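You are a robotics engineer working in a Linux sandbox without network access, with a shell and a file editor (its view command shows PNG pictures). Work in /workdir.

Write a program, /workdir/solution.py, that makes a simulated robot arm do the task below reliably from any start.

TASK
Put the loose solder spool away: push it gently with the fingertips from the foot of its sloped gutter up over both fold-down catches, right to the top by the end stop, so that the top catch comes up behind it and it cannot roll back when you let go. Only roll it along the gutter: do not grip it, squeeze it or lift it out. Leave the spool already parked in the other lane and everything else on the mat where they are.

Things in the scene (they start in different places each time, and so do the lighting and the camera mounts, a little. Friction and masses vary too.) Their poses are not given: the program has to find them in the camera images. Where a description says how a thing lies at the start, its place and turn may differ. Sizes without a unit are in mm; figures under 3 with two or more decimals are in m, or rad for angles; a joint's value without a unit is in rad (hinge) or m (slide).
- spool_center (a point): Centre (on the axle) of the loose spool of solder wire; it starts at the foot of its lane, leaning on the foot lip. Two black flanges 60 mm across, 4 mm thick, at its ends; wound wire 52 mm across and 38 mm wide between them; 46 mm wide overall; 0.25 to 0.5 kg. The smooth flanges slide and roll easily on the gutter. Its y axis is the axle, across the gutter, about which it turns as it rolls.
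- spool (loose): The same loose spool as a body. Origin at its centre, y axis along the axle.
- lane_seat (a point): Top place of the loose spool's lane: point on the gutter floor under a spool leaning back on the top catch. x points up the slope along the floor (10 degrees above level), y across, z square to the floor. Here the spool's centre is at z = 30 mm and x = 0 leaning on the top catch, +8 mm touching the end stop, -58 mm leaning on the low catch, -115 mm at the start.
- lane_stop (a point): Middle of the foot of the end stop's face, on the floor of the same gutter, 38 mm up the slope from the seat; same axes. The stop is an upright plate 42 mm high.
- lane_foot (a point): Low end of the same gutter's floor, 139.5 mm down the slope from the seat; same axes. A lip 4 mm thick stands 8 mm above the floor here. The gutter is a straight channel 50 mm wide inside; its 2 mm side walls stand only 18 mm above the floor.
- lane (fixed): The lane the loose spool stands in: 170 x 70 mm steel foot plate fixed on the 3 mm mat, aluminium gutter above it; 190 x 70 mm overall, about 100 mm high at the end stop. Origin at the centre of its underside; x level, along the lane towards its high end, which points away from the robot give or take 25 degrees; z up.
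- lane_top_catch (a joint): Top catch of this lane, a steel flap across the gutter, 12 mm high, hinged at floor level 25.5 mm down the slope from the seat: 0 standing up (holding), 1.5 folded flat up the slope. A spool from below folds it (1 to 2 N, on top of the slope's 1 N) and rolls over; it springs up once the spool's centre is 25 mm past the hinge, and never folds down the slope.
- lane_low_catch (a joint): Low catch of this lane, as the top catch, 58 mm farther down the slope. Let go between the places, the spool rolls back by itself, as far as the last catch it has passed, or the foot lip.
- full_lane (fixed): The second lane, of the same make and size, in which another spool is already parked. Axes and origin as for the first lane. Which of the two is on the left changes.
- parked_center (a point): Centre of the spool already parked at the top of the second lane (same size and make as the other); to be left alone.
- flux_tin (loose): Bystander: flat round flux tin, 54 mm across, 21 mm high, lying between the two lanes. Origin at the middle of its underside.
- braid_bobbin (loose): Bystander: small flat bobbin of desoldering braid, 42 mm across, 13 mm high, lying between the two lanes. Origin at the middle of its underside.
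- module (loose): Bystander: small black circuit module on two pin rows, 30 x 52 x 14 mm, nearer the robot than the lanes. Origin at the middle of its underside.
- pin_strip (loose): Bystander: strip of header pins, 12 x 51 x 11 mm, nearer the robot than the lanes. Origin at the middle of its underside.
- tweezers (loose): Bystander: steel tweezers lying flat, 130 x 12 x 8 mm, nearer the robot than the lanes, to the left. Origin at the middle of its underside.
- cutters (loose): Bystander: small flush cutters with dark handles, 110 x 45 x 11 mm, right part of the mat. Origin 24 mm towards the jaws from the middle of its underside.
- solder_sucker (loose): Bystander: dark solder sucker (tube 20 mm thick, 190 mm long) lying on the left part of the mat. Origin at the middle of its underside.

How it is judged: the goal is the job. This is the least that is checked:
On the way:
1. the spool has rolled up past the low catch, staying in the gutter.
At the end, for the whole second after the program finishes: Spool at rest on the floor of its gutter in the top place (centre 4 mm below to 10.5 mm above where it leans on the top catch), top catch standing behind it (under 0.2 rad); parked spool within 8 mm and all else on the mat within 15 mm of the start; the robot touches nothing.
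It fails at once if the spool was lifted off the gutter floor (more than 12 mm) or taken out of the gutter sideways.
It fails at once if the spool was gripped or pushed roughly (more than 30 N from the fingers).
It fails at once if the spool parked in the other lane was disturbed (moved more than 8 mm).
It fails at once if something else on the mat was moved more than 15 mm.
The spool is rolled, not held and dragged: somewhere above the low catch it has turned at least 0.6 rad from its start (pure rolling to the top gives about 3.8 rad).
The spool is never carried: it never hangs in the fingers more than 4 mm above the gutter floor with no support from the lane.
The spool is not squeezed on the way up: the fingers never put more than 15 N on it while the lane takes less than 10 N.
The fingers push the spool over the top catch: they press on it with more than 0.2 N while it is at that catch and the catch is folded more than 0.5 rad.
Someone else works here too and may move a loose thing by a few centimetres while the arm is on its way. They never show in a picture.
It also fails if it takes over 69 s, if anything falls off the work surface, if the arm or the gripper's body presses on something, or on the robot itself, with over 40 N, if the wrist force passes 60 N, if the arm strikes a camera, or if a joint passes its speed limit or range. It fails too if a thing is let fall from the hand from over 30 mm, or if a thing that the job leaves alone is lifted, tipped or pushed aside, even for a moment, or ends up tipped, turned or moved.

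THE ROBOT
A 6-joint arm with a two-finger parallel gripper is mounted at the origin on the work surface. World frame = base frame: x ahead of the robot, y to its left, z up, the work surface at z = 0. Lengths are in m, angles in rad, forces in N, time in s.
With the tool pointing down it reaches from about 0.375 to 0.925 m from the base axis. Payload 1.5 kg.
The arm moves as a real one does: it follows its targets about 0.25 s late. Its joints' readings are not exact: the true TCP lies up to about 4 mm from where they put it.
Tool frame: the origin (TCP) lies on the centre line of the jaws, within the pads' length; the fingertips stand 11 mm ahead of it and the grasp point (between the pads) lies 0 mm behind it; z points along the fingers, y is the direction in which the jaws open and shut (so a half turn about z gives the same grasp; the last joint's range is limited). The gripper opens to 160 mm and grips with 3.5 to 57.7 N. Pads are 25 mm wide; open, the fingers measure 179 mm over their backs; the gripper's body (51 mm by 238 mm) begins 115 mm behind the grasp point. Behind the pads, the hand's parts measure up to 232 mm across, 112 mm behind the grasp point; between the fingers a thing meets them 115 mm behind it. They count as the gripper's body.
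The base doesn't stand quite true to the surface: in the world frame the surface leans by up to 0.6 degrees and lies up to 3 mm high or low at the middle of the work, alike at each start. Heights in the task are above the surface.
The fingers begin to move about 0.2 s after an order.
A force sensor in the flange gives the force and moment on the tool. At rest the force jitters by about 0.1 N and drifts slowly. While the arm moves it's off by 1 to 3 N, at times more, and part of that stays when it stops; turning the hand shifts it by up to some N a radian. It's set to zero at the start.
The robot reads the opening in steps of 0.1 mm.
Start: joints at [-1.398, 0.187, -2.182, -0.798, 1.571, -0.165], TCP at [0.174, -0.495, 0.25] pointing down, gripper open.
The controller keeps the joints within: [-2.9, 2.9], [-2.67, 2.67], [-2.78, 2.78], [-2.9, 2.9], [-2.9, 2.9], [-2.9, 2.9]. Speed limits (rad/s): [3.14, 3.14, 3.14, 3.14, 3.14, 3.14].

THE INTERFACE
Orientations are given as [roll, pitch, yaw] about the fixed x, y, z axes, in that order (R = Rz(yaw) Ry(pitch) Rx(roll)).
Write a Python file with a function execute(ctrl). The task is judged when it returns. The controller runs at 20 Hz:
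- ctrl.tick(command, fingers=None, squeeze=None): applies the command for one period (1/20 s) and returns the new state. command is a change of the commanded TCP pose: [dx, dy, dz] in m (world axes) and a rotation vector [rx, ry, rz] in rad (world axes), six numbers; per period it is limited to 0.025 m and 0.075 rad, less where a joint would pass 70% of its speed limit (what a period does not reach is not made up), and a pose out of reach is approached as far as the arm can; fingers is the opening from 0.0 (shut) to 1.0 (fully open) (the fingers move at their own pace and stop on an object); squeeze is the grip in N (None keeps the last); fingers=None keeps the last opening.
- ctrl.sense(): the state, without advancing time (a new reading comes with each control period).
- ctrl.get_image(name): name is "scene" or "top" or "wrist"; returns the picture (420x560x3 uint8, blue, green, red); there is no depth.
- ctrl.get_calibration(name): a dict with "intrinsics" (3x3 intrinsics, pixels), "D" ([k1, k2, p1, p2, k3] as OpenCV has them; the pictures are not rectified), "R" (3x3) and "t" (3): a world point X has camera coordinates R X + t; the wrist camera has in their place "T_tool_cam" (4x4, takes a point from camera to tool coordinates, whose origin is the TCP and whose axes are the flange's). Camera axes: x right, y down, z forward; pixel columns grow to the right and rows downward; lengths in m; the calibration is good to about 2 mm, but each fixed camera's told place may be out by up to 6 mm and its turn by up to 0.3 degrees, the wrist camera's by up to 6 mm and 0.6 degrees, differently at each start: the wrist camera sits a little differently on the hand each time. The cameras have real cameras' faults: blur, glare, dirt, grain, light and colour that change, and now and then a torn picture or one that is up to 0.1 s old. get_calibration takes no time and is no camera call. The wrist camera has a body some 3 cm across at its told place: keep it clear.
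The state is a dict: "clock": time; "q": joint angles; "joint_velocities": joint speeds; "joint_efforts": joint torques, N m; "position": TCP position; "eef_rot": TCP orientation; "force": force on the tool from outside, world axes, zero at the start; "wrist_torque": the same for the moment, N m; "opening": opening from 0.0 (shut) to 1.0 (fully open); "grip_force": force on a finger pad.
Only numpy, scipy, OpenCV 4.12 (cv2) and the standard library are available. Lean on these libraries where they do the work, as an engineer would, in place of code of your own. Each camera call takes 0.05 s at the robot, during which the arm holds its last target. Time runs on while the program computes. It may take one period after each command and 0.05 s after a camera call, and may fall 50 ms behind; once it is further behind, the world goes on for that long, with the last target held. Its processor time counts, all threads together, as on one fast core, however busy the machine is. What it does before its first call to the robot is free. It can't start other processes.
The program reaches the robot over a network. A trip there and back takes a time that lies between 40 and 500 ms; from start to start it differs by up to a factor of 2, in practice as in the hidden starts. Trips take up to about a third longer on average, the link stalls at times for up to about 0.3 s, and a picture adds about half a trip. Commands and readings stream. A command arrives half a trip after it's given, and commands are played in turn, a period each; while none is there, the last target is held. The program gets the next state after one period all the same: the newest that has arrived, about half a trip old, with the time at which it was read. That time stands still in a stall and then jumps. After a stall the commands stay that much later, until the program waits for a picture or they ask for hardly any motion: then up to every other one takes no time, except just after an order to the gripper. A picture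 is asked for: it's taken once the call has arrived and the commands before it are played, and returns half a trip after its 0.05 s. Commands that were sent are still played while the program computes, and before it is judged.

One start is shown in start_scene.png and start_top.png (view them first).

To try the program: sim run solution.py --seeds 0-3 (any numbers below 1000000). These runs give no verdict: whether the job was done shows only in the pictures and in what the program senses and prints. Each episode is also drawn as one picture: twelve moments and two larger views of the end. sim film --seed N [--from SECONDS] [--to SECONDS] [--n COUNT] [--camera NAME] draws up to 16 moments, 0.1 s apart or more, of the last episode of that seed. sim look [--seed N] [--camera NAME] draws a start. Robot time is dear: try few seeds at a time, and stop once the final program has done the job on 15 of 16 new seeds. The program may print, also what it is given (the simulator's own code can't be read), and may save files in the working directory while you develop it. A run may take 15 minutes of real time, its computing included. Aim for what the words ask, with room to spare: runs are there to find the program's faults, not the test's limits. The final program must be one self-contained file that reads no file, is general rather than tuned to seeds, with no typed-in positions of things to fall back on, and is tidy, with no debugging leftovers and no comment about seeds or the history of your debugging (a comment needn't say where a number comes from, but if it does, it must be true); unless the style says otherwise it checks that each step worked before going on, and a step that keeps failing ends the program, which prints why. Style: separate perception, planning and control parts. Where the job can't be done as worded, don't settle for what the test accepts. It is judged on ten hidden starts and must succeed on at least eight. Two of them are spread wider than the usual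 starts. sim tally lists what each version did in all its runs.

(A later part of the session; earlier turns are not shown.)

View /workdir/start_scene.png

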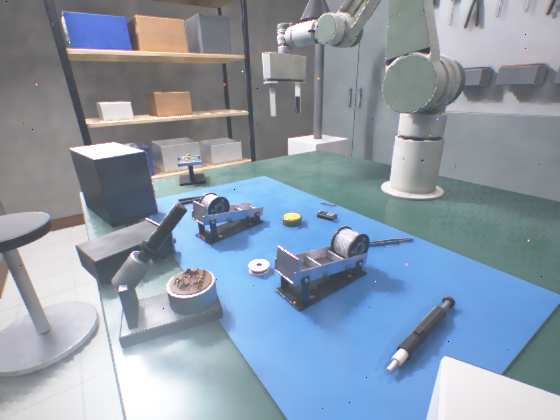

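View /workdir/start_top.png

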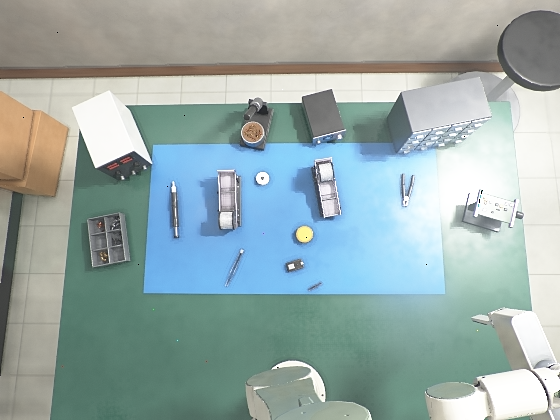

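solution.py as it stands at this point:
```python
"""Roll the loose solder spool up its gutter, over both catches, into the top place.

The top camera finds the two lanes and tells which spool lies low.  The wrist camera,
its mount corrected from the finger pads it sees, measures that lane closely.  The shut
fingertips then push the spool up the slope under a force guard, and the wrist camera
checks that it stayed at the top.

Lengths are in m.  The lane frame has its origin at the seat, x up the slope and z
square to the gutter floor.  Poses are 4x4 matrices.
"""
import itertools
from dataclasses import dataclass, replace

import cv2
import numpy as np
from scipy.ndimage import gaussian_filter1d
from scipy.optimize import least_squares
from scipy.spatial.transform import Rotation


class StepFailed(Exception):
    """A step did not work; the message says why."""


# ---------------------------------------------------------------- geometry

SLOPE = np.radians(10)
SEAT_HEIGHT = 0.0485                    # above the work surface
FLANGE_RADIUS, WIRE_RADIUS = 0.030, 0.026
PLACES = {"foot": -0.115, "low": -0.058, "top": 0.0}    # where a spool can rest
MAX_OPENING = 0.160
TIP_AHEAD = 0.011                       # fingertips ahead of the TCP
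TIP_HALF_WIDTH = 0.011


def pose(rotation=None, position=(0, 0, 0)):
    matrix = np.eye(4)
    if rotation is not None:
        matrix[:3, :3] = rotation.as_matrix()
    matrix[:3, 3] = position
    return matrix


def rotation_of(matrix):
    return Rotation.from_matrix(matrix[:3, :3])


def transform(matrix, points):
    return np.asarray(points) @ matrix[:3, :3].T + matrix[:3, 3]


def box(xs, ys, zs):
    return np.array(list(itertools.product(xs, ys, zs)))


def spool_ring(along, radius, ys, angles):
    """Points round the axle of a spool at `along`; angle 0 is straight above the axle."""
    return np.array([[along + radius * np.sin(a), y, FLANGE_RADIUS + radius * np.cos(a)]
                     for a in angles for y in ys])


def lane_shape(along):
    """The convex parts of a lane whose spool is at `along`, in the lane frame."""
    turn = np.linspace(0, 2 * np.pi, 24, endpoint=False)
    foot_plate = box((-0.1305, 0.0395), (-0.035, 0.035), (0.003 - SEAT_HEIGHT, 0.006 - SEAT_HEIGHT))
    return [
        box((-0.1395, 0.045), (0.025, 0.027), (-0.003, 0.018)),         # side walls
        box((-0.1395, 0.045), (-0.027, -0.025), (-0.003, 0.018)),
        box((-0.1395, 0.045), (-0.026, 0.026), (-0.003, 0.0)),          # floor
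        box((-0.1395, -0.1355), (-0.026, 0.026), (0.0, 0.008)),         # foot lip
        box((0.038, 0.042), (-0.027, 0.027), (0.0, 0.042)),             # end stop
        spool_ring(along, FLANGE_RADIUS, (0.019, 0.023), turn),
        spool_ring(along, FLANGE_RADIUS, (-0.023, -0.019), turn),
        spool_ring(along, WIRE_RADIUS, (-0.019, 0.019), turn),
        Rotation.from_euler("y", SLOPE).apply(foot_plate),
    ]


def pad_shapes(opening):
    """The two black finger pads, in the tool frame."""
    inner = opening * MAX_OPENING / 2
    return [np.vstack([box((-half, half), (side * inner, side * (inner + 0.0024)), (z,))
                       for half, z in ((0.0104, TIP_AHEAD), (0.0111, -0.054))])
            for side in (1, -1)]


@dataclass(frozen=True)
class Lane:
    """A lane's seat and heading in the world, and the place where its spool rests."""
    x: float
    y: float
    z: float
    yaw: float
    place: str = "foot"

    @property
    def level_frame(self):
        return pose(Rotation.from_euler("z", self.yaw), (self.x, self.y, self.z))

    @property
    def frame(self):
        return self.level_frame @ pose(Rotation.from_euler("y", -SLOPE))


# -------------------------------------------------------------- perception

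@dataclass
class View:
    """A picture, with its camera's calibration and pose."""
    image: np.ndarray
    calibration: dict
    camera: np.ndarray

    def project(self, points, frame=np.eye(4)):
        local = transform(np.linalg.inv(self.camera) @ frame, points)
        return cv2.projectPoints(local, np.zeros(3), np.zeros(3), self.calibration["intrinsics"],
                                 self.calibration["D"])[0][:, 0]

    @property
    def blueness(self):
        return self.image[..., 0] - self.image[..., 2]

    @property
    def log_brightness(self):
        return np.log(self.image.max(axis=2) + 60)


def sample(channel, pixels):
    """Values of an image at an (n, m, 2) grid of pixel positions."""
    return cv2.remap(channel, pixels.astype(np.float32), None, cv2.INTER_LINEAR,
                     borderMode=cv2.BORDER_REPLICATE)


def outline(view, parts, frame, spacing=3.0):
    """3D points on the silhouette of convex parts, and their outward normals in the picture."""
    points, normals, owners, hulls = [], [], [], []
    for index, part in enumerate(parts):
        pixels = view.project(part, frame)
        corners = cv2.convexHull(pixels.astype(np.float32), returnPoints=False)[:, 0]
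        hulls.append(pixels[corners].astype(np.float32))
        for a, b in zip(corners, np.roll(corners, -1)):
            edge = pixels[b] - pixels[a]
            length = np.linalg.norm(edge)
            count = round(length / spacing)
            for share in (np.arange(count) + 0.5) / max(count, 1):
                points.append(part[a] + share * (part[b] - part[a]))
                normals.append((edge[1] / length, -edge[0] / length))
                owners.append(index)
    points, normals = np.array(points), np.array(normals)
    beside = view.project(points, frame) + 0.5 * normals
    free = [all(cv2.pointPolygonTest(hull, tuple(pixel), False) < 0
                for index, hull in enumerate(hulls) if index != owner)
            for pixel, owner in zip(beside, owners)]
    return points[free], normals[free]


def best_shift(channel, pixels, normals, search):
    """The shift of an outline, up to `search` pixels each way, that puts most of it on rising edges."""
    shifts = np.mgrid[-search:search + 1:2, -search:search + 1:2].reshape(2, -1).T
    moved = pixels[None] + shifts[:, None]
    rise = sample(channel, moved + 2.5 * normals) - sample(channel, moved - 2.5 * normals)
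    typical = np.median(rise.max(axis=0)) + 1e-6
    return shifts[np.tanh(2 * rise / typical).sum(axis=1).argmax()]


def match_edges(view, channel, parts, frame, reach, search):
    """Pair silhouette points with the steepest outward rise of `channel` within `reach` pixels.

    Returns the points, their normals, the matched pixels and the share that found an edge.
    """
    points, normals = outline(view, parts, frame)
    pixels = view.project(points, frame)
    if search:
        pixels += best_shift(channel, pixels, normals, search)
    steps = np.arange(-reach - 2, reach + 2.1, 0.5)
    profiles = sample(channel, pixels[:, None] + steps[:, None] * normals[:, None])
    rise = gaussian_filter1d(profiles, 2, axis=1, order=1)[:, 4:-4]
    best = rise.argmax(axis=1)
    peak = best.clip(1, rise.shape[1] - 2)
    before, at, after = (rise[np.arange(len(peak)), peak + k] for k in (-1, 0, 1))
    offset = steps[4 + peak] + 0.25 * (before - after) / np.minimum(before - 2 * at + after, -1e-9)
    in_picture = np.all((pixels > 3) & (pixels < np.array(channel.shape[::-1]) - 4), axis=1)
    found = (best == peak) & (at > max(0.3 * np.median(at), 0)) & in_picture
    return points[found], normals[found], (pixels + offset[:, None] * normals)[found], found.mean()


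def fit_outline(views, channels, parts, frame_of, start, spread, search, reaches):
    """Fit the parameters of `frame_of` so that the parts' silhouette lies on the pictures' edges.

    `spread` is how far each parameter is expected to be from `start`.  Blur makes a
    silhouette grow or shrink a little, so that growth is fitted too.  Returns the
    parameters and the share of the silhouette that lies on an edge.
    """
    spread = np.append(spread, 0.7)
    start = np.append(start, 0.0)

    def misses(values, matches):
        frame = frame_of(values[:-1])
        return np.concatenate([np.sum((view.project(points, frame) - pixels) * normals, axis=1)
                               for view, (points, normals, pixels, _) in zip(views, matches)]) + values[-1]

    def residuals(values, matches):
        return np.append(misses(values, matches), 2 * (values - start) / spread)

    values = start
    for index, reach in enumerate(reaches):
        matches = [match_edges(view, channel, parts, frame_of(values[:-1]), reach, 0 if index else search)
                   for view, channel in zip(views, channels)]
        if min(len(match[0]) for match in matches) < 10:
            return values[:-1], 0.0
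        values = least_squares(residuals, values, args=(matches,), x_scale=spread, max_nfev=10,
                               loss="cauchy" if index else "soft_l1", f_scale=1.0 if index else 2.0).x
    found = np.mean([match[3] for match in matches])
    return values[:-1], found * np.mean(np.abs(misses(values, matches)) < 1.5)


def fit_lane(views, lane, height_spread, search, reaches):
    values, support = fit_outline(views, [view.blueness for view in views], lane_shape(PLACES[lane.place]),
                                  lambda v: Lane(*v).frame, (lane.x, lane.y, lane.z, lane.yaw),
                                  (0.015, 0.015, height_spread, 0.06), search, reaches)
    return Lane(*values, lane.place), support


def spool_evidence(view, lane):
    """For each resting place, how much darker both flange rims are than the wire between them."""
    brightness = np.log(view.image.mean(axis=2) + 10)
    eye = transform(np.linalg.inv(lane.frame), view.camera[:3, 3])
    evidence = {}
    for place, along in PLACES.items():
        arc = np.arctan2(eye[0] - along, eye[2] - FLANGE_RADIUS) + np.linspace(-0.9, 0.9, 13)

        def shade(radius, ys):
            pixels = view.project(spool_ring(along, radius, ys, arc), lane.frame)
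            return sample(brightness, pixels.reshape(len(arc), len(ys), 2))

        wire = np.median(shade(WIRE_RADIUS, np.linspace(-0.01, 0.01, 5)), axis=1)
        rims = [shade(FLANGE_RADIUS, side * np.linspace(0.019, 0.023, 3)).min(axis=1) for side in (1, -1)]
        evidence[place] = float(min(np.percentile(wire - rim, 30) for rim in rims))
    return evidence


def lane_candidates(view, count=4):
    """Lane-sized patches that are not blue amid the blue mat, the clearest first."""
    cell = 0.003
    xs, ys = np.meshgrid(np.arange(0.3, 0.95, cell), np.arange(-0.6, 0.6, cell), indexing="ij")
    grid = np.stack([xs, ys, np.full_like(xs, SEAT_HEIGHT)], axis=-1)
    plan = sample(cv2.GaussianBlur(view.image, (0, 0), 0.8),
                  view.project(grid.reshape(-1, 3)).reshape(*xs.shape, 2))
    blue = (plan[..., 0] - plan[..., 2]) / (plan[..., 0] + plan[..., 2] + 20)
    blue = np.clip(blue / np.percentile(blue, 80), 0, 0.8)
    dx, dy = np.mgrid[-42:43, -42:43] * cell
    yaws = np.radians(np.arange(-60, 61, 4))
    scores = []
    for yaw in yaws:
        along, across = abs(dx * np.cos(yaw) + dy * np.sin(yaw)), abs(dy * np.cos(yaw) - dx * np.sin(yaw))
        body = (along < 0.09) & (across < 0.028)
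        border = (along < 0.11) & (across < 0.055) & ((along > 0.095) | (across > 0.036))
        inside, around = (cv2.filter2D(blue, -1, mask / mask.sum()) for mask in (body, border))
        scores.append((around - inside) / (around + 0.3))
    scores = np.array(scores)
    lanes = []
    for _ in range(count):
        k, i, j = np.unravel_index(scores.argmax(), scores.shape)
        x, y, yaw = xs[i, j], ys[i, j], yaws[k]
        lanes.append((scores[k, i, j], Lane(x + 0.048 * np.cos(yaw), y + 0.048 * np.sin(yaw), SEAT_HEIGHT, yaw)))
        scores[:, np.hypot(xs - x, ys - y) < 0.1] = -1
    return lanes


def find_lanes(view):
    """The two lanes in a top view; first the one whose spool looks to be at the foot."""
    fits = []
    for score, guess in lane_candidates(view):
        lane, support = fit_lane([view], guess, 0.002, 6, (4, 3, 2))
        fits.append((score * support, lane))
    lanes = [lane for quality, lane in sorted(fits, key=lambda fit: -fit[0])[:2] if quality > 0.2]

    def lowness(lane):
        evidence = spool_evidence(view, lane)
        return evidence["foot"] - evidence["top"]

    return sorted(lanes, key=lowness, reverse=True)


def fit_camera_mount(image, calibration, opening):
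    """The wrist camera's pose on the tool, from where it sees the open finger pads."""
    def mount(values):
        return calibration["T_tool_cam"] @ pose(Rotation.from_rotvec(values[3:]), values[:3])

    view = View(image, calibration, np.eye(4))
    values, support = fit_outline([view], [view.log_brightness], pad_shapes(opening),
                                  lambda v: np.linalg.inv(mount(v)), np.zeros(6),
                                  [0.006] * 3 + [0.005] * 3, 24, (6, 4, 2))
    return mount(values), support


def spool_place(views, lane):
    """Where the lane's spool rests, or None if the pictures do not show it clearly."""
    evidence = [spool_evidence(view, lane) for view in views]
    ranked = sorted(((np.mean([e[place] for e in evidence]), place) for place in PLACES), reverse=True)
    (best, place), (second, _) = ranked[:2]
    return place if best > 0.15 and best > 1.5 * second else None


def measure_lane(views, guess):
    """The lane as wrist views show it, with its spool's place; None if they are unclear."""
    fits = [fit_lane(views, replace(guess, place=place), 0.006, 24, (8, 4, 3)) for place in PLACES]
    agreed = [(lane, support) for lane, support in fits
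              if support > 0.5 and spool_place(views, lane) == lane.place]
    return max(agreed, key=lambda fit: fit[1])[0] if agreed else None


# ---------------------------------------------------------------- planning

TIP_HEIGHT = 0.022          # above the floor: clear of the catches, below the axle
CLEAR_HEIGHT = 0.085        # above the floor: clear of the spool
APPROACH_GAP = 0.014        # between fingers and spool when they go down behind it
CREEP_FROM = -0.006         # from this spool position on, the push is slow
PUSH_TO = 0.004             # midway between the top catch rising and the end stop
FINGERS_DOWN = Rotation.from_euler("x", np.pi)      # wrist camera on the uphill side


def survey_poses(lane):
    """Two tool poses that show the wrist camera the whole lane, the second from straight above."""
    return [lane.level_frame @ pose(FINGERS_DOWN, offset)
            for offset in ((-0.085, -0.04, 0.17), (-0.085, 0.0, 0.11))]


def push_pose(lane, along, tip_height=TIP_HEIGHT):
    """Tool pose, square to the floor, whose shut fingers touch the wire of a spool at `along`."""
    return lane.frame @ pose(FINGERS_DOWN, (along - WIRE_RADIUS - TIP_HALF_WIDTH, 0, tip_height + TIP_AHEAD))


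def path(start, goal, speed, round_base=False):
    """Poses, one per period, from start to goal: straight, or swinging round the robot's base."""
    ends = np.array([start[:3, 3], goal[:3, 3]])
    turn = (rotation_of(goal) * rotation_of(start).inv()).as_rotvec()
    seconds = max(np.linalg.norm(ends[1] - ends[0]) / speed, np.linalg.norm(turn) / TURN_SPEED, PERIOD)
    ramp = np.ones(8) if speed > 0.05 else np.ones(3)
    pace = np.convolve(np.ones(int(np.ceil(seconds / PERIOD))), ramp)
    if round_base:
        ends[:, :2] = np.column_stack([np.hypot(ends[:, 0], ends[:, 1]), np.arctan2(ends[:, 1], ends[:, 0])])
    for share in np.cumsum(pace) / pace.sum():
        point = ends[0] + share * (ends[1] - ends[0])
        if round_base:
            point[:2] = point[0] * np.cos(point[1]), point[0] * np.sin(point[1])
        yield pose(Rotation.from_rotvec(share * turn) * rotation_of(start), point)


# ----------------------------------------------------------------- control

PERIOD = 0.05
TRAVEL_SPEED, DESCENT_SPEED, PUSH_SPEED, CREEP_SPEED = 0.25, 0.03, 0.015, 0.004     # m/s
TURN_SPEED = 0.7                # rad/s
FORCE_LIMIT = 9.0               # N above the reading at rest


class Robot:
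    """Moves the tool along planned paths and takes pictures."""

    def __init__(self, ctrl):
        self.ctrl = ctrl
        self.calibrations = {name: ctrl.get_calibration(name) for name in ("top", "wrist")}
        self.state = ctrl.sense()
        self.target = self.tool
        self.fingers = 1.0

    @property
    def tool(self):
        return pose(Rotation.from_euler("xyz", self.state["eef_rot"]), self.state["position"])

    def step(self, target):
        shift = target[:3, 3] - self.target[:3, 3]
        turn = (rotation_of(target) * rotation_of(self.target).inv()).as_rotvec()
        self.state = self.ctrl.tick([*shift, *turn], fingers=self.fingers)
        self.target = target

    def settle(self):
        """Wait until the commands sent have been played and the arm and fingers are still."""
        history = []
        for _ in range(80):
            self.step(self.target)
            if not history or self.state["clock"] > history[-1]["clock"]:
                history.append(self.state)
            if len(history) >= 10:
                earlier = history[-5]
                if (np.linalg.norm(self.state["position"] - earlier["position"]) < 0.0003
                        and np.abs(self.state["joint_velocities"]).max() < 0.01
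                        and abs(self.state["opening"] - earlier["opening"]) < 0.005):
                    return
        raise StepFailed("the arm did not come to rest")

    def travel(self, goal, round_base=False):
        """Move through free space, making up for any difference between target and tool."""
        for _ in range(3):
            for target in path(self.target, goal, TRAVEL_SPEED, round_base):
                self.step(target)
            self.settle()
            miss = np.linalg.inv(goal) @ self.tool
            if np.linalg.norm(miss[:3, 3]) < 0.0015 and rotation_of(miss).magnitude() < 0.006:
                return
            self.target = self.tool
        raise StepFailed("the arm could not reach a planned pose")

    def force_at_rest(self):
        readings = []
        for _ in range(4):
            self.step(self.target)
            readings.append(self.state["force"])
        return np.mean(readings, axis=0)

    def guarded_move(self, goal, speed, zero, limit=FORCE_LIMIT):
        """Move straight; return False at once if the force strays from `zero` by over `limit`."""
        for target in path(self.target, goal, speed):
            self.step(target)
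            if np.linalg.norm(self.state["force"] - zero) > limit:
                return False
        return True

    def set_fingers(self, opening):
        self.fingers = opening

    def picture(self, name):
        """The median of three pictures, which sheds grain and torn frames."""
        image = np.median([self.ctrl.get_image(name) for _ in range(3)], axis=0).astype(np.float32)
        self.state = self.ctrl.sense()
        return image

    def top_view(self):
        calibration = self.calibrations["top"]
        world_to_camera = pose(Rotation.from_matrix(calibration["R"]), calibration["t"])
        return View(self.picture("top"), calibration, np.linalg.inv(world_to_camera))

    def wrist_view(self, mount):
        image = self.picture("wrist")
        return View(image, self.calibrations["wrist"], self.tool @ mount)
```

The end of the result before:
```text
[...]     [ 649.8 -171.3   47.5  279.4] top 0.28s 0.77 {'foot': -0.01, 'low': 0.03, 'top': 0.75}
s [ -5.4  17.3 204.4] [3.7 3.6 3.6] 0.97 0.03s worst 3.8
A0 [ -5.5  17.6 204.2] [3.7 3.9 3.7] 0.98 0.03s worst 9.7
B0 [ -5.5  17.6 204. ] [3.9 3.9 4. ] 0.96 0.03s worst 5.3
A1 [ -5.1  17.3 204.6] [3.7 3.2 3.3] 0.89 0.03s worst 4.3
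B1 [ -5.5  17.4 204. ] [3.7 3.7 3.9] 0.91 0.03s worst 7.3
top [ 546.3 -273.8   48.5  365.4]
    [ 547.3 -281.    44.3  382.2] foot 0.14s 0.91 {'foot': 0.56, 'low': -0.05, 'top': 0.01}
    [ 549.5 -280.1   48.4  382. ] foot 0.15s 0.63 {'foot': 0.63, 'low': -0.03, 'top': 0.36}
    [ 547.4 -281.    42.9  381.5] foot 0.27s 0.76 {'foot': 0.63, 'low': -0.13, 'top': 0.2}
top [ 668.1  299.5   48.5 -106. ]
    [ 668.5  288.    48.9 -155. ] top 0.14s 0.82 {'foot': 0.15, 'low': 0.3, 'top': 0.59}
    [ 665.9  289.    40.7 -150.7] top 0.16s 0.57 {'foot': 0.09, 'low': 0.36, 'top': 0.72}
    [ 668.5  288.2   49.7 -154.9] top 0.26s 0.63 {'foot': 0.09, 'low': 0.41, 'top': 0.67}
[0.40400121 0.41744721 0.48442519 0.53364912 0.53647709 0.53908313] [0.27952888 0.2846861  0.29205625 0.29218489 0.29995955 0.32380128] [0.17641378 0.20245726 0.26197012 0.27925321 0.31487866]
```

```bash
cd /workdir; sed -i 's/24, (6, 4, 2))/24, (12, 8, 5, 3, 2))/' solution.py; python3 t2.py | grep worst
cat >> solution.py <<'E'


# -------------------------------------------------------------------- task

def survey(robot, guess):
    """Look at a lane from close by.  Returns the measured lane (None if unclear) and the camera mount."""
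    shots = []
    for index, goal in enumerate(survey_poses(guess)):
        robot.travel(goal, round_base=index == 0)
        shots.append((robot.picture("wrist"), robot.tool))
    calibration = robot.calibrations["wrist"]
    mount, support = max((fit_camera_mount(image, calibration, robot.state["opening"]) for image, _ in shots),
                         key=lambda fit: fit[1])
    if support < 0.7:
        return None, None
    return measure_lane([View(image, calibration, tool @ mount) for image, tool in shots], guess), mount
E
cat > dev_tail.py <<'E'

import pickle,time
def execute(ctrl):
    np.set_printoptions(precision=2,suppress=True,linewidth=200)
    r=Robot(ctrl);D={'log':[],'im':[],'cal':{n:ctrl.get_calibration(n) for n in("scene","top","wrist")}}
    step=r.step;ph=['']
    def st(t): step(t);D['log'].append((ph[0],r.target,r.tool,r.state))
    r.step=st
    def snap(tag):
        for n in('scene','wrist'): D['im'].append((tag,n,ctrl.get_image(n),r.tool))
    try:
        g=find_lanes(r.top_view())[0]
        lane,mount=survey(r,g);print(g,lane,r.state['clock']);D['lane']=lane.frame;D['mount']=mount
        r.set_fingers(0.)
        # touch the top of the wire
        top=lambda h:push_pose(lane,-.115+.037,h)
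        r.travel(top(.075));r.travel(top(.063));z=r.force_at_rest();ph[0]='top'
        r.guarded_move(top(.048),.002,z,2.5);r.settle();print('top',r.state['force']-z);ph[0]=''
        r.travel(top(CLEAR_HEIGHT))
        a=-.115-APPROACH_GAP
        r.travel(push_pose(lane,a,CLEAR_HEIGHT));z=r.force_at_rest();ph[0]='down'
        assert r.guarded_move(push_pose(lane,a),DESCENT_SPEED,z);r.settle();z=r.force_at_rest();snap(a)
        for a in (-.1,-.08,-.06,-.04,-.02,-.002):
            ph[0]='push'
            assert r.guarded_move(push_pose(lane,a),PUSH_SPEED,z);r.settle();snap(a)
        z=r.force_at_rest();ph[0]='creep'
        r.guarded_move(push_pose(lane,.014),.002,z,4);r.settle();snap(.008);print('stop',r.state['force']-z);ph[0]='back'
        r.guarded_move(push_pose(lane,-.012),.01,z,30);r.travel(push_pose(lane,-.012,CLEAR_HEIGHT))
        r.set_fingers(1.);r.travel(survey_poses(lane)[1]);snap(0)
    finally:
        pickle.dump(D,open(f'data/x{int(time.time()*1000)}.pkl','wb'))
E
cat solution.py dev_tail.py > ex3.py; sim run ex3.py --seeds 3-4
cat > v3.py <<'E'
from solution import *
import pickle,glob,sys
np.set_printoptions(precision=1,suppress=True,linewidth=200)
rows=[]
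for f in sorted(glob.glob('data/x*.pkl'))[-int(sys.argv[1]):]:
    D=pickle.load(open(f,'rb'));F=D['lane'];Fi=np.linalg.inv(F);last=None;print(f)
    for i,(ph,tg,tl,st) in enumerate(D['log']):
        if ph!=last and ph!='push' and ph!='creep' or (ph=='push' and last=='down'): z=np.mean([l[3]['force'] for l in D['log'][i-3:i+1]],0)
        last=ph
        if ph in('top','push','creep') and i%5==0: print(ph,'%.1f'%st['clock'],(transform(Fi,tg[:3,3])+[.037,0,-.011])*1000,(transform(Fi,tl[:3,3])+[.037,0,-.011])*1000,Fi[:3,:3]@(st['force']-z))
    c=D['cal']['scene'];v=View(None,c,np.linalg.inv(pose(Rotation.from_matrix(c['R']),c['t'])));a=[];b=[]
    for tag,n,im,_ in D['im']:
        if n=='scene':
            u=v.project(np.array([[max(tag,-.115),0,.03]]),F)[0];a.append(cv2.resize(cv2.getRectSubPix(im,(54,54),tuple(u)),(216,216),interpolation=cv2.INTER_CUBIC))
        else:b.append(im[20:340,164:380])
    rows+=[np.hstack(a),np.hstack(b)]
cv2.imwrite('m.png',np.vstack(rows))
E
python3 v3.py 2
```

View /workdir/m.png

```text
s [ -0.1  18.5 206.7] [5.7 0.1 1.7] 0.85 0.06s worst 0.3
A0 [ -0.2  18.8 206.3] [ 5.9 -0.8  2.2] 0.99 0.04s worst 0.2
B0 [ -0.3  18.8 206.2] [ 5.8 -0.4  2.2] 0.98 0.04s worst 0.2
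A1 [ -0.2  18.8 206.3] [ 5.7 -0.1  2. ] 0.99 0.04s worst 0.2
B1 [ -0.2  18.8 206.4] [ 5.6 -0.4  2. ] 0.99 0.04s worst 0.1
s [  0.   18.2 203.6] [ 4.6 -2.3  4.6] 0.96 0.04s worst 0.2
A0 [ -0.   18.4 203.5] [ 4.5 -2.2  4.6] 0.99 0.04s worst 0.1
B0 [ -0.   18.5 203.5] [ 4.6 -2.3  4.7] 0.97 0.04s worst 0.1
A1 [ -0.   18.4 203.3] [ 4.4 -2.3  4.8] 0.99 0.04s worst 0.1
B1 [ -0.   18.4 203.3] [ 4.5 -2.5  4.8] 0.99 0.04s worst 0.1
s [ -5.4  17.3 204.4] [3.7 3.6 3.6] 0.97 0.04s worst 0.1
A0 [ -5.5  17.6 204.2] [3.7 3.9 3.7] 0.98 0.04s worst 0.1
B0 [ -5.5  17.6 204. ] [4.  3.8 4. ] 0.95 0.04s worst 0.3
A1 [ -5.4  17.4 204.2] [3.7 4.2 3.7] 0.92 0.04s worst 0.2
B1 [ -5.5  17.4 204. ] [3.6 3.8 4. ] 0.93 0.04s worst 0.3
seed 3: ran (54.95 s, 0.92 s of it while the program computed)
  peaks (forces smoothed over 0.04 s; joint_speed as a share of its limit): {'wrist_N': 9.19, 'joint_speed': 0.39}
  printed:
    Lane(x=np.float64(0.6571366686371304), y=np.float64(-0.12172665515242098), z=np.float64(0.048524190328910644), yaw=np.float64(0.06509290807170251), place='foot') Lane(x=np.float64(0.6517589318950356), y=np.float64(-0.11513884272414888), z=np.float64(0.043338575058467284), yaw=np.float64(0.09092097214372939), place='foot') 9.2083
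    top [-2.16  1.31  9.06]
    stop [-6.82 -0.15  2.5 ]
seed 4: ran (55.42 s, 0.88 s of it while the program computed)
  peaks (forces smoothed over 0.04 s; joint_speed as a share of its limit): {'wrist_N': 8.01, 'joint_speed': 0.35}
  printed:
    Lane(x=np.float64(0.6198604150201662), y=np.float64(0.1598029185847988), z=np.float64(0.04851533448912733), yaw=np.float64(-0.33884207069293865), place='foot') Lane(x=np.float64(0.6206308297698265), y=np.float64(0.16100935235956243), z=np.float64(0.04483298375504937), yaw=np.float64(-0.33296506376614), place='foot') 10.0167
    top [-2.3  -1.53  7.08]
    stop [-6.82  0.7   1.88]
seed 3 drawn, picture: /workdir/pics/film_6_3.png
seed 4 drawn, picture: /workdir/pics/film_6_4.png
2 run
data/x1799214670301.pkl
top 13.0 [-78.    0.   62.7] [-77.9   0.1  63. ] [-0.   0.1  0. ]
top 13.3 [-78.    0.   62.2] [-77.9   0.1  62.9] [-0.1 -0.2  0.2]
top 13.5 [-78.    0.   61.7] [-77.9   0.1  62.5] [ 0.1  0.2 -0.1]
top 13.8 [-78.    0.   61.2] [-77.9   0.1  62. ] [0.  0.  0.3]
top 14.0 [-78.    0.   60.7] [-77.9   0.1  61.5] [-0.   0.2  0.3]
top 14.3 [-78.    0.   60.2] [-77.9   0.1  61. ] [0.3 0.3 0.1]
top 14.5 [-78.    0.   59.7] [-77.9   0.1  60.5] [-0.1  0.3  0.1]
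top 14.8 [-78.    0.   59.2] [-77.9   0.1  60. ] [-0.3  0.1  0. ]
top 14.9 [-78.    0.   58.7] [-77.9   0.1  59.7] [-0.2  0.1  0.2]
top 15.3 [-78.   -0.   58.2] [-77.9   0.1  59.1] [-0.2  0.   0.3]
top 15.5 [-78.   -0.   57.7] [-77.9   0.1  58.8] [ 0.1 -0.1  0.1]
top 15.8 [-78.   -0.   57.2] [-77.7   0.1  58.6] [0.4 0.3 1.7]
top 16.0 [-78.   0.  57.] [-77.2  -0.   58.4] [-0.1  0.5  5.3]
top 16.3 [-78.   0.  57.] [-76.7  -0.1  58.3] [-0.2  1.2  8.2]
top 16.5 [-78.   0.  57.] [-76.4  -0.1  58.3] [-0.4  1.5  9.3]
push 23.6 [-128.3   -0.    22. ] [-128.9    0.1   22. ] [ 0.2  0.  -0.1]
push 23.8 [-124.5    0.    22. ] [-128.6    0.    22. ] [-0.1  0.4  0.2]
push 24.1 [-120.8   -0.    22. ] [-126.3    0.2   21.7] [ 0.   0.1 -0.4]
push 24.3 [-117.1    0.    22. ] [-122.6    0.1   22. ] [-0.3  0.3 -0.6]
push 24.6 [-113.4    0.    22. ] [-119.3    0.1   22. ] [-0.5  0.   0. ]
push 24.8 [-109.7    0.    22. ] [-115.6    0.1   22. ] [-0.3  0.1 -0.9]
push 25.1 [-105.9    0.    22. ] [-112.4    0.1   21.9] [-1.4  0.3  0.3]
push 25.3 [-102.2    0.    22. ] [-108.3    0.1   21.9] [-1.5 -0.1  0.5]
push 25.6 [-100.    0.   22.] [-104.8    0.1   21.9] [-2.7 -0.   1.2]
push 25.8 [-100.    0.   22.] [-101.     0.1   22.1] [-2.  -0.   0.9]
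push 26.1 [-100.    0.   22.] [-100.3    0.1   22. ] [-2.6  0.2  0.7]
push 26.9 [-97.8   0.   22. ] [-100.     0.1   22. ] [-2.6  0.2  0.9]
push 27.1 [-94.1   0.   22. ] [-99.    0.1  21.9] [-2.   0.   0.9]
push 27.4 [-90.4   0.   22. ] [-95.8   0.2  22. ] [-2.2 -0.3  1.1]
push 27.6 [-86.7   0.   22. ] [-92.4   0.2  22. ] [-2.4 -0.2  0.4]
push 27.9 [-83.   0.  22.] [-88.9   0.1  22. ] [-2.7 -0.7  0.9]
push 28.1 [-80.   0.  22.] [-85.1   0.1  22. ] [-2.9 -0.4  0.8]
push 28.4 [-80.   0.  22.] [-81.3   0.2  22.1] [-1.6 -0.2  0.7]
push 28.6 [-80.   0.  22.] [-80.3   0.2  22. ] [-1.8  0.   0.6]
push 29.4 [-78.5   0.   22. ] [-79.9   0.1  22. ] [-1.9  0.4  0.7]
push 29.7 [-74.8   0.   22. ] [-79.6   0.1  21.9] [-1.7  0.3  0.7]
push 29.9 [-71.1   0.   22. ] [-76.7   0.1  22. ] [-1.3 -0.5  0.9]
push 30.2 [-67.4   0.   22. ] [-73.6   0.1  22. ] [-2.2 -0.5  1.1]
push 30.4 [-63.7   0.   22. ] [-69.6   0.2  22. ] [-1.1 -0.7  0.2]
push 30.7 [-60.2   0.   22. ] [-65.8   0.2  22. ] [-0.5  0.  -0.1]
push 30.9 [-60.   0.  22.] [-62.7   0.2  22. ] [ 0.1 -0.2 -0. ]
push 31.1 [-60.   0.  22.] [-60.4   0.1  22. ] [-0.4 -0.2 -0.1]
push 31.9 [-59.8   0.   22. ] [-59.9   0.1  22. ] [-0.6 -0.3  0.1]
push 32.2 [-56.3   0.   22. ] [-59.9   0.1  22. ] [-0.8 -0.1 -0. ]
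push 32.4 [-52.6   0.   22. ] [-58.2   0.1  22. ] [-1.1 -0.1  0.3]
push 32.7 [-48.9   0.   22. ] [-54.6   0.2  22. ] [ 0.2 -0.1  0. ]
push 33.0 [-45.2   0.   22. ] [-51.6   0.1  21.8] [-1.3 -0.2  0.5]
push 33.2 [-41.5   0.   22. ] [-48.2   0.1  21.7] [-3.2 -0.1  0.5]
push 33.5 [-40.   0.  22.] [-43.6   0.1  21.9] [-2.2 -0.4  1. ]
push 33.7 [-40.   0.  22.] [-40.7   0.1  22. ] [-2.7  0.4  1.1]
push 34.0 [-40.   0.  22.] [-40.2   0.1  21.9] [-2.4  0.1  0.8]
push 34.8 [-37.   0.  22.] [-39.9   0.1  22. ] [-2.5  0.3  1.1]
push 35.0 [-33.3   0.   22. ] [-38.5   0.1  21.9] [-2.4  0.1  0.8]
push 35.2 [-29.6   0.   22. ] [-35.4   0.1  22. ] [-2.7 -0.1  0.7]
push 35.5 [-25.9   0.   22. ] [-31.8   0.1  22. ] [-2.9 -0.4  1.7]
push 35.8 [-22.2   0.   22. ] [-27.9   0.1  22. ] [-2.2 -0.8  1. ]
push 36.0 [-20.   0.  22.] [-24.    0.2  22. ] [-1.6  0.2  0.7]
push 36.2 [-20.   0.  22.] [-20.9   0.2  22. ] [-2.1  0.2  0.6]
push 36.5 [-20.   0.  22.] [-20.2   0.1  22. ] [-2.5  0.2  1.2]
push 37.3 [-17.7   0.   22. ] [-19.9   0.1  22. ] [-2.4  0.2  1.1]
push 37.5 [-14.   0.  22.] [-19.1   0.1  21.9] [-1.6  0.1  0.9]
push 37.8 [-10.2   0.   22. ] [-15.9   0.1  22. ] [-2.2 -0.1  0.9]
push 38.0 [-6.5  0.  22. ] [-12.3   0.2  22. ] [-1.7 -0.3  0.8]
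push 38.3 [-2.7  0.  22. ] [-8.5  0.2 22.1] [-0.8 -0.6 -0. ]
push 38.5 [-2.  0. 22.] [-4.8  0.2 22. ] [-0.1 -0.7  0.1]
push 38.8 [-2.  0. 22.] [-2.5  0.1 22. ] [-0.6 -0.  -0.1]
push 39.0 [-2.  0. 22.] [-2.1  0.1 21.9] [-1.1 -0.   0.1]
creep 39.8 [-2.  0. 22.] [-1.9  0.1 22. ] [-0.7  0.3  0.3]
creep 40.1 [-1.5  0.  22. ] [-1.9  0.1 22. ] [-0.9  0.2  0.3]
creep 40.3 [-1.  0. 22.] [-1.6  0.1 22. ] [-0.8  0.3  0. ]
creep 40.6 [-0.5  0.  22. ] [-1.2  0.1 22. ] [-0.9 -0.3  0.2]
creep 40.8 [-0.  0. 22.] [-0.7  0.1 22. ] [-0.9  0.   0.2]
creep 41.1 [ 0.5  0.  22. ] [-0.2  0.1 22.1] [-1.1  0.   0.3]
creep 41.3 [ 1.  0. 22.] [ 0.3  0.1 22.1] [-0.6 -0.1 -0. ]
creep 41.6 [ 1.5  0.  22. ] [ 0.8  0.1 22.1] [-0.3  0.2 -0.1]
creep 41.8 [ 2.  0. 22.] [ 1.3  0.1 22.1] [-0.5 -0.  -0.1]
creep 42.1 [ 2.5  0.  22. ] [ 1.8  0.1 22.1] [-0.5 -0.5  0. ]
creep 42.3 [ 3.  0. 22.] [ 2.3  0.1 22.1] [-0.5 -0.1 -0.2]
creep 42.6 [ 3.5  0.  22. ] [ 2.8  0.1 22.1] [-0.3  0.1 -0.3]
creep 42.8 [ 4.  0. 22.] [ 3.3  0.1 22.1] [-0.1  0.  -0.6]
creep 43.1 [ 4.5  0.  22. ] [ 3.4  0.1 21.9] [-1.2  0.5 -0.3]
creep 43.3 [ 5.  0. 22.] [ 4.1  0.  22. ] [-1.4  0.1  0.7]
creep 43.6 [ 5.5  0.  22. ] [ 4.6 -0.  22. ] [-1.5  0.1  0.8]
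creep 43.8 [ 6.  0. 22.] [ 5.2  0.  22. ] [-1.9 -0.3  0.4]
creep 44.1 [ 6.4  0.  22. ] [ 5.7  0.1 22. ] [-1.6  0.1  0.6]
creep 44.3 [ 6.9  0.  22. ] [ 6.2  0.1 22. ] [-1.5  0.   0.6]
creep 44.6 [ 7.4  0.  22. ] [ 6.7  0.1 22. ] [-1.9  0.2  0.4]
creep 44.8 [ 7.9  0.  22. ] [ 7.2  0.2 22. ] [-1.5  0.   0.4]
creep 45.1 [ 8.4  0.  22. ] [ 7.7  0.2 22. ] [-1.9  0.   0.6]
creep 45.3 [ 8.9  0.  22. ] [ 8.2  0.2 22. ] [-1.7  0.   0.3]
creep 45.6 [ 9.4  0.  22. ] [ 8.7  0.2 22. ] [-1.7  0.   0.1]
creep 45.8 [ 9.9  0.  22. ] [ 9.   0.1 21.9] [-2.2  0.3  0.9]
creep 46.1 [10.4  0.  22. ] [ 9.2  0.1 21.8] [-3.9  0.4  1.7]
creep 46.3 [10.6  0.  22. ] [ 9.4  0.  21.7] [-5.8  0.6  3.2]
creep 46.6 [10.6  0.  22. ] [ 9.5 -0.  21.6] [-6.9  0.6  3.7]
data/x1799214671013.pkl
top 13.8 [-78.    0.   62.7] [-78.    0.1  63. ] [0.1 0.  0.1]
top 14.1 [-78.   -0.   62.2] [-78.    0.1  62.9] [ 0.2 -0.1  0. ]
top 14.3 [-78.    0.   61.7] [-78.1   0.1  62.4] [ 0.1 -0.2 -0.4]
top 14.5 [-78.   -0.   61.2] [-78.1   0.1  62. ] [-0.1 -0.1 -0.1]
top 14.8 [-78.   -0.   60.7] [-78.1   0.1  61.5] [ 0.2 -0.2 -0.2]
top 15.0 [-78.    0.   60.2] [-78.1   0.1  61. ] [ 0.5 -0.6 -0.2]
top 15.3 [-78.    0.   59.7] [-78.1   0.1  60.5] [ 0.5 -0.8 -0.2]
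top 15.5 [-78.    0.   59.2] [-78.1   0.1  60. ] [ 0.4 -0.7 -0.2]
top 15.8 [-78.   -0.   58.7] [-78.1   0.1  59.5] [ 0.1 -0.6  0.3]
top 16.0 [-78.   -0.   58.2] [-78.1   0.1  59.1] [ 0.1 -0.5 -0.2]
top 16.3 [-78.    0.   57.7] [-78.1   0.1  58.5] [-0.4 -1.  -0.3]
top 16.5 [-78.    0.   57.2] [-78.1   0.1  58.1] [-0.  -0.7 -0.2]
top 16.8 [-78.    0.   56.7] [-78.1   0.1  57.6] [-0.1 -0.5 -0.2]
top 17.0 [-78.   -0.   56.2] [-77.7   0.2  57.4] [-0.5 -1.1  2.3]
top 17.3 [-78.   -0.   56.2] [-77.3   0.2  57.2] [-0.6 -2.1  6.3]
top 17.5 [-78.   -0.   56.2] [-76.9   0.2  57.2] [-0.4 -2.2  7.2]
push 24.5 [-128.3   -0.    22. ] [-129.1    0.1   22. ] [-0.   0.2 -0.1]
push 24.8 [-124.5    0.    22. ] [-128.7    0.2   22. ] [ 0.3  0.1 -0.1]
push 25.0 [-120.8   -0.    22. ] [-126.4    0.    21.6] [-0.3 -0.3 -0.1]
push 25.3 [-117.1    0.    22. ] [-122.6    0.1   22. ] [-0.2  0.5 -0.5]
push 25.5 [-113.4   -0.    22. ] [-119.     0.1   22. ] [ 0.1 -0.2 -1. ]
push 25.8 [-109.7   -0.    22. ] [-115.3    0.1   22. ] [-0.4 -0.2  0.2]
push 26.0 [-105.9    0.    22. ] [-112.4    0.2   21.9] [-1.4  0.5  0.7]
push 26.3 [-102.2   -0.    22. ] [-108.3    0.2   21.9] [-2.4  0.1  1. ]
push 26.5 [-100.    0.   22.] [-104.7    0.2   22. ] [-2.9 -0.1  1.1]
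push 26.8 [-100.    0.   22.] [-101.3    0.1   22. ] [-2.4  1.7 -0.5]
push 27.0 [-100.    0.   22.] [-100.4    0.1   22. ] [-2.6  1.8 -0.6]
push 27.3 [-100.    0.   22.] [-100.1    0.1   22. ] [-1.9  1.   1.1]
push 28.0 [-97.  -0.  22.] [-100.1    0.1   22. ] [-1.9  0.8  0.8]
push 28.2 [-93.3   0.   22. ] [-98.4   0.1  22. ] [-1.9  0.   0.9]
push 28.5 [-89.6   0.   22. ] [-95.2   0.1  22. ] [-2.  -0.1  0.8]
push 28.7 [-85.9   0.   22. ] [-91.9   0.   22. ] [-1.9 -0.1  0.8]
push 29.0 [-82.2   0.   22. ] [-87.9   0.1  22. ] [-3.2  0.9  1.1]
push 29.2 [-80.  -0.  22.] [-84.2   0.   22. ] [-2.3 -0.   0.2]
push 29.5 [-80.  -0.  22.] [-81.    0.   22.1] [-2.2  0.2  0.7]
push 29.7 [-80.  -0.  22.] [-80.3   0.1  22. ] [-2.8 -0.3  0.7]
push 30.5 [-77.8   0.   22. ] [-80.1   0.1  22. ] [-2.7 -0.2  0.7]
push 30.7 [-74.1   0.   22. ] [-78.9   0.1  22. ] [-2.3  0.2  0.6]
push 31.0 [-70.4   0.   22. ] [-75.7   0.1  22. ] [-2.2  0.1  0.4]
push 31.2 [-66.7  -0.   22. ] [-72.2   0.   22. ] [-1.8  0.3  0.6]
push 31.5 [-63.  -0.  22.] [-68.3  -0.1  22.1] [-1.1 -0.   0.1]
push 31.7 [-60.   0.  22.] [-64.6  -0.   22.1] [-0.3  0.2 -0.2]
push 32.0 [-60.   0.  22.] [-61.6   0.1  22. ] [-0.5  0.1  0. ]
push 32.2 [-60.   0.  22.] [-60.4   0.1  22. ] [-1.1 -0.1  0. ]
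push 32.9 [-58.5  -0.   22. ] [-60.1   0.1  22. ] [-1.3 -0.1 -0.1]
push 33.2 [-54.8  -0.   22. ] [-59.5   0.1  21.9] [-1.4  0.2 -0. ]
push 33.4 [-51.1   0.   22. ] [-56.2   0.1  22. ] [-0.2  0.4 -0.8]
push 33.7 [-47.4   0.   22. ] [-53.1   0.1  21.9] [-1.3 -0.1  0.2]
push 33.8 [-43.7  -0.   22. ] [-50.8   0.3  21.9] [-1.5  1.4 -0.8]
push 34.2 [-40.2  -0.   22. ] [-46.3   0.4  22.1] [-2.1  0.4  0.9]
push 34.4 [-40.  -0.  22.] [-44.3   0.2  21.9] [-3.3  0.3  1.2]
push 34.7 [-40.  -0.  22.] [-41.1   0.   22. ] [-2.1  0.2  0.8]
push 34.9 [-40.  -0.  22.] [-40.3   0.   22. ] [-2.4  0.1  0.6]
push 35.7 [-37.8  -0.   22. ] [-40.1   0.1  22. ] [-2.6 -0.2  0.9]
push 35.9 [-34.1   0.   22. ] [-39.    0.1  21.9] [-1.8  0.   0.6]
push 36.2 [-30.4   0.   22. ] [-35.9   0.1  22. ] [-2.2  0.7  0.7]
push 36.5 [-26.7   0.   22. ] [-32.2   0.1  22. ] [-2.7  0.2  1.1]
push 36.7 [-23.   0.  22.] [-28.7   0.   22. ] [-2.9  0.4  1.1]
push 36.9 [-20.   0.  22.] [-24.9  -0.   22. ] [-1.8  0.3  0.3]
push 37.2 [-20.   0.  22.] [-21.3   0.   22. ] [-1.7  0.3  0. ]
push 37.3 [-20.   0.  22.] [-20.7   0.   22. ] [-2.3  0.2  0.8]
push 37.7 [-20.   0.  22.] [-20.2   0.1  22. ] [-2.2  0.2  0.6]
push 38.4 [-17.   0.  22.] [-20.1   0.1  22. ] [-2.3  0.   0.7]
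push 38.7 [-13.2   0.   22. ] [-18.3   0.1  22. ] [-2.2  0.3  0.5]
push 38.8 [-9.5 -0.  22. ] [-16.1   0.1  22. ] [-2.7  0.2  0.4]
push 39.2 [-5.8  0.  22. ] [-11.3  -0.1  22.1] [-1.   0.6  0.2]
push 39.4 [-2.3  0.  22. ] [-7.8 -0.1 22.1] [-0.1 -0.  -0.1]
push 39.7 [-2.  0. 22.] [-4.7  0.1 21.9] [-1.2  0.4  0. ]
push 39.9 [-2.  0. 22.] [-2.5  0.1 22. ] [-0.8  0.3 -0.2]
push 40.7 [-2.  0. 22.] [-2.1  0.1 22. ] [-0.9  0.2 -0.1]
creep 40.9 [-1.9  0.  22. ] [-2.1  0.1 22. ] [-0.7  0.1 -0.2]
creep 41.2 [-1.4 -0.  22. ] [-2.   0.1 22. ] [-0.9  0.2  0.1]
creep 41.4 [-0.9 -0.  22. ] [-1.7  0.1 22. ] [-0.6 -0.  -0. ]
creep 41.6 [-0.4 -0.  22. ] [-1.2  0.1 22. ] [-0.5  0.1 -0.1]
creep 41.9 [ 0.1  0.  22. ] [-0.7  0.1 22. ] [-0.2 -0.2 -0.3]
creep 42.1 [ 0.6  0.  22. ] [-0.2  0.1 22. ] [-0.7 -0.1 -0.1]
creep 42.4 [ 1.1 -0.  22. ] [ 0.3  0.1 22. ] [-0.4  0.1  0. ]
creep 42.7 [ 1.6 -0.  22. ] [ 0.8  0.1 22. ] [-0.2 -0.2  0.1]
creep 42.9 [ 2.1  0.  22. ] [ 1.3  0.1 22. ] [-0.1  0.3 -0.1]
creep 43.2 [ 2.6  0.  22. ] [ 1.8  0.1 22. ] [ 0.1  0.1 -0.4]
creep 43.4 [ 3.1  0.  22. ] [ 2.3  0.1 22. ] [-0.2  0.2 -0.5]
creep 43.7 [ 3.6  0.  22. ] [ 2.8  0.1 22. ] [-0.2  0.4 -0.3]
creep 43.9 [ 4.1  0.  22. ] [ 3.3  0.1 22. ] [ 0.3  0.2 -1. ]
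creep 44.1 [ 4.6  0.  22. ] [ 3.4  0.2 21.9] [-0.8  0.1 -0.5]
creep 44.4 [ 5.1  0.  22. ] [ 4.   0.3 22. ] [-1.7  0.4  0.3]
creep 44.7 [ 5.6  0.  22. ] [ 4.6  0.3 22. ] [-1.3  0.5  0.7]
creep 44.9 [ 6.  0. 22.] [ 5.2  0.2 22.1] [-1.5  0.5  0.4]
creep 45.2 [ 6.5  0.  22. ] [ 5.7  0.1 22. ] [-1.6  0.5  0.1]
creep 45.4 [ 7.  0. 22.] [ 6.2  0.1 22. ] [-1.6  0.   0.4]
creep 45.7 [ 7.5  0.  22. ] [ 6.7  0.1 22. ] [-1.6  0.1  0.5]
creep 45.9 [ 8.  0. 22.] [ 7.2  0.  22. ] [-1.7  0.1  0.6]
creep 46.2 [ 8.5 -0.  22. ] [ 7.7  0.  22. ] [-1.9 -0.2  0.3]
creep 46.4 [ 9. -0. 22.] [ 7.9  0.1 21.9] [-2.8 -0.4  1.1]
creep 46.7 [ 9.5  0.  22. ] [ 8.1  0.1 21.7] [-3.7 -0.2  0.1]
creep 46.9 [ 9.9  0.  22. ] [ 8.3  0.2 21.6] [-5.6 -0.5  1.5]
creep 47.2 [ 9.9  0.  22. ] [ 8.3  0.2 21.5] [-6.8 -1.1  2.6]
creep 47.4 [ 9.9  0.  22. ] [ 8.4  0.2 21.4] [-7.1 -1.4  3. ]
numpy/_core/fromnumeric.py:3860: RuntimeWarning: Mean of empty slice.
  return _methods._mean(a, axis=axis, dtype=dtype,
numpy/_core/_methods.py:144: RuntimeWarning: invalid value encountered in scalar divide
  ret = ret.dtype.type(ret / rcount)
```

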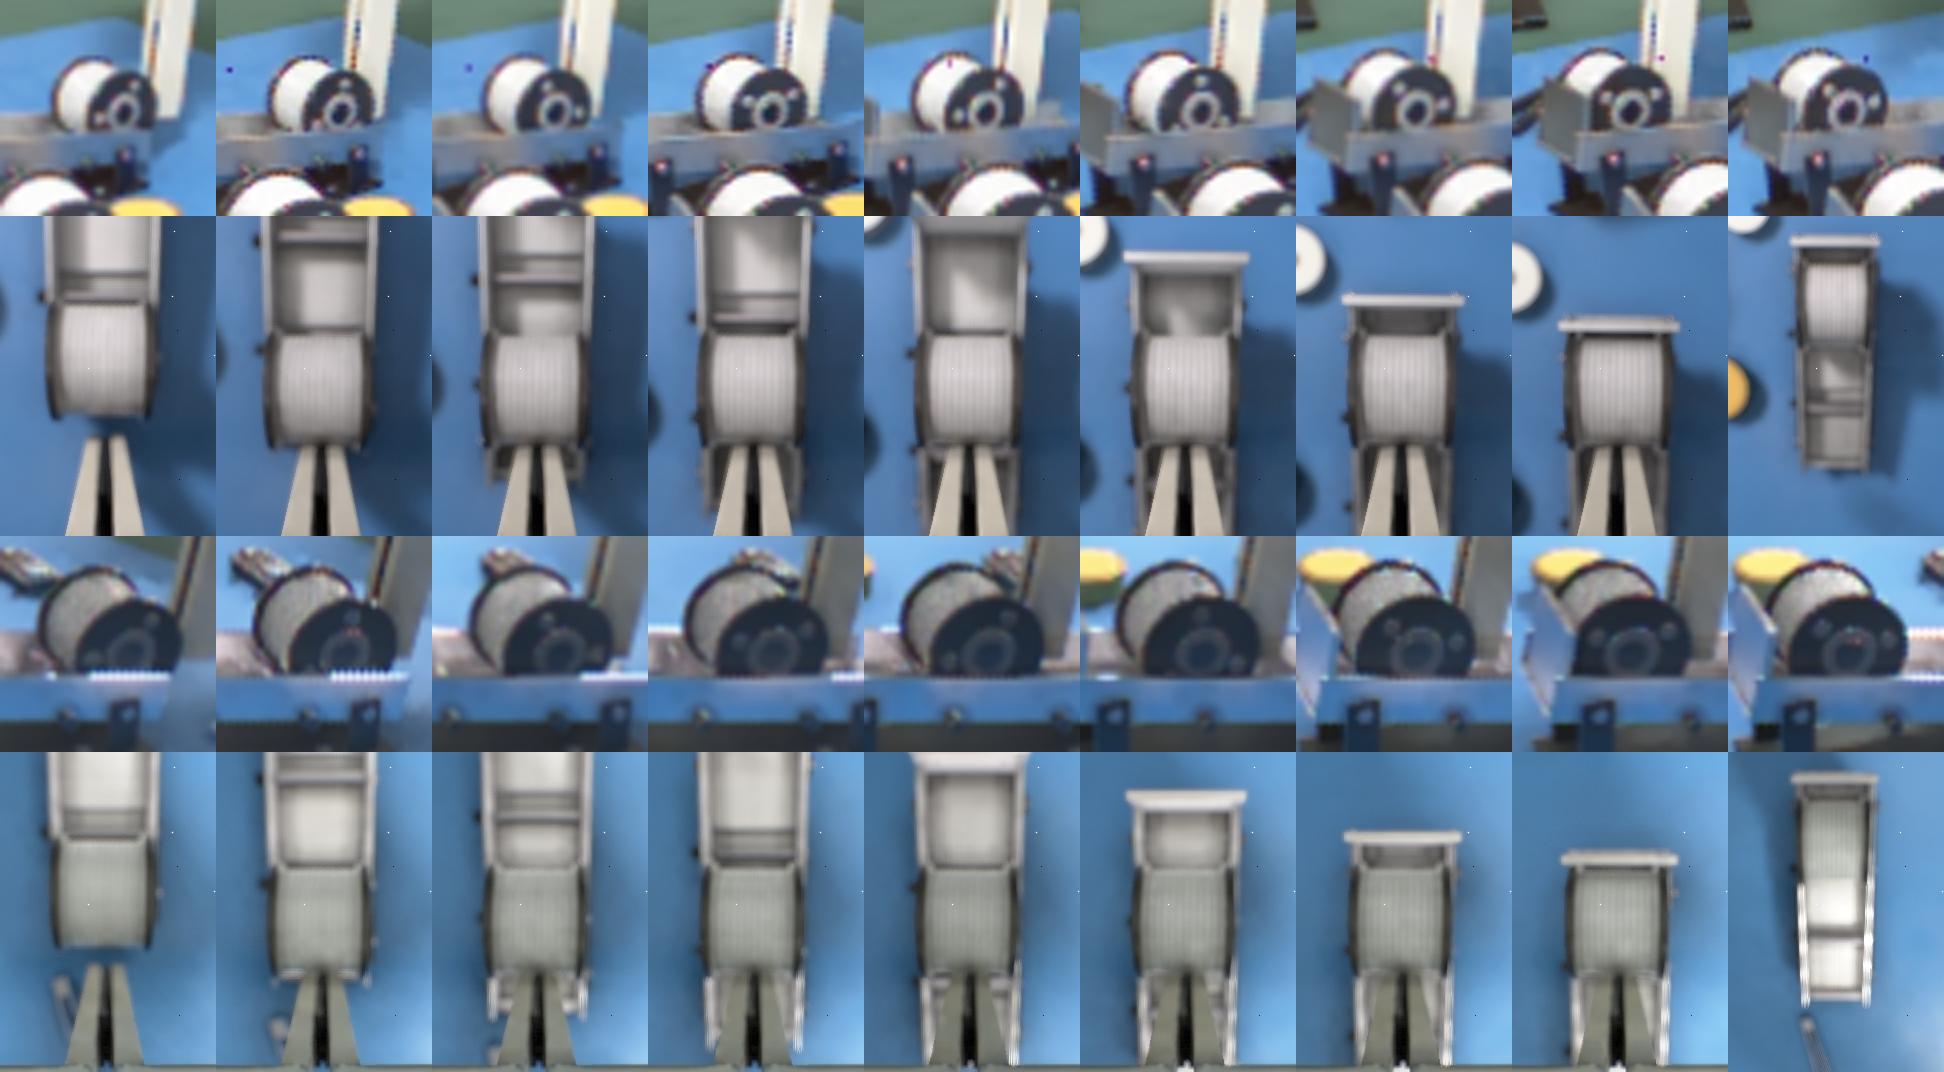

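```bash
cd /workdir; cat > k.py <<'E'
from solution import *
import pickle,glob
np.set_printoptions(precision=4,suppress=True,linewidth=200)
S=[l[3] for f in glob.glob('data/x*.pkl') for l in pickle.load(open(f,'rb'))['log']][::5]+[s[3] for f in glob.glob('data/d*.pkl') for s in pickle.load(open(f,'rb'))['shots']]
q=np.array([s['q'] for s in S]);P=np.array([s['position'] for s in S]);Z=np.array([Rotation.from_euler('xyz',s['eef_rot']).as_matrix()[:,2] for s in S])
def rows(q,Z):
    A=[]
    for a,z in zip(q,Z):
        e=np.array([np.cos(a[0]),np.sin(a[0]),0]);n=np.array([-e[1],e[0],0]);u=np.array([0,0,1.])
        c=[u,e,n,z]
        for t in (a[1],a[1]-a[2],a[1]-a[2]+a[3]): c+=[e*np.sin(t)+u*np.cos(t),e*np.cos(t)-u*np.sin(t)]
        A.append(np.array(c).T)
    return np.vstack(A)
A=rows(q,Z);x=np.linalg.lstsq(A,P.ravel(),rcond=1e-6)[0];print(x,np.abs(A@x-P.ravel()).max())
print(q.min(0),q.max(0))
E
python3 k.py
```

```text
[0.3396 0.     0.0863 0.2642 0.4205 0.     0.3339 0.     0.2065 0.    ] 5.551115123125783e-16
[-1.3982  0.1869 -2.5498 -1.9738  1.4626 -1.2299] [ 0.4104  0.9027 -1.9    -0.7918  1.6679  0.6642]
```

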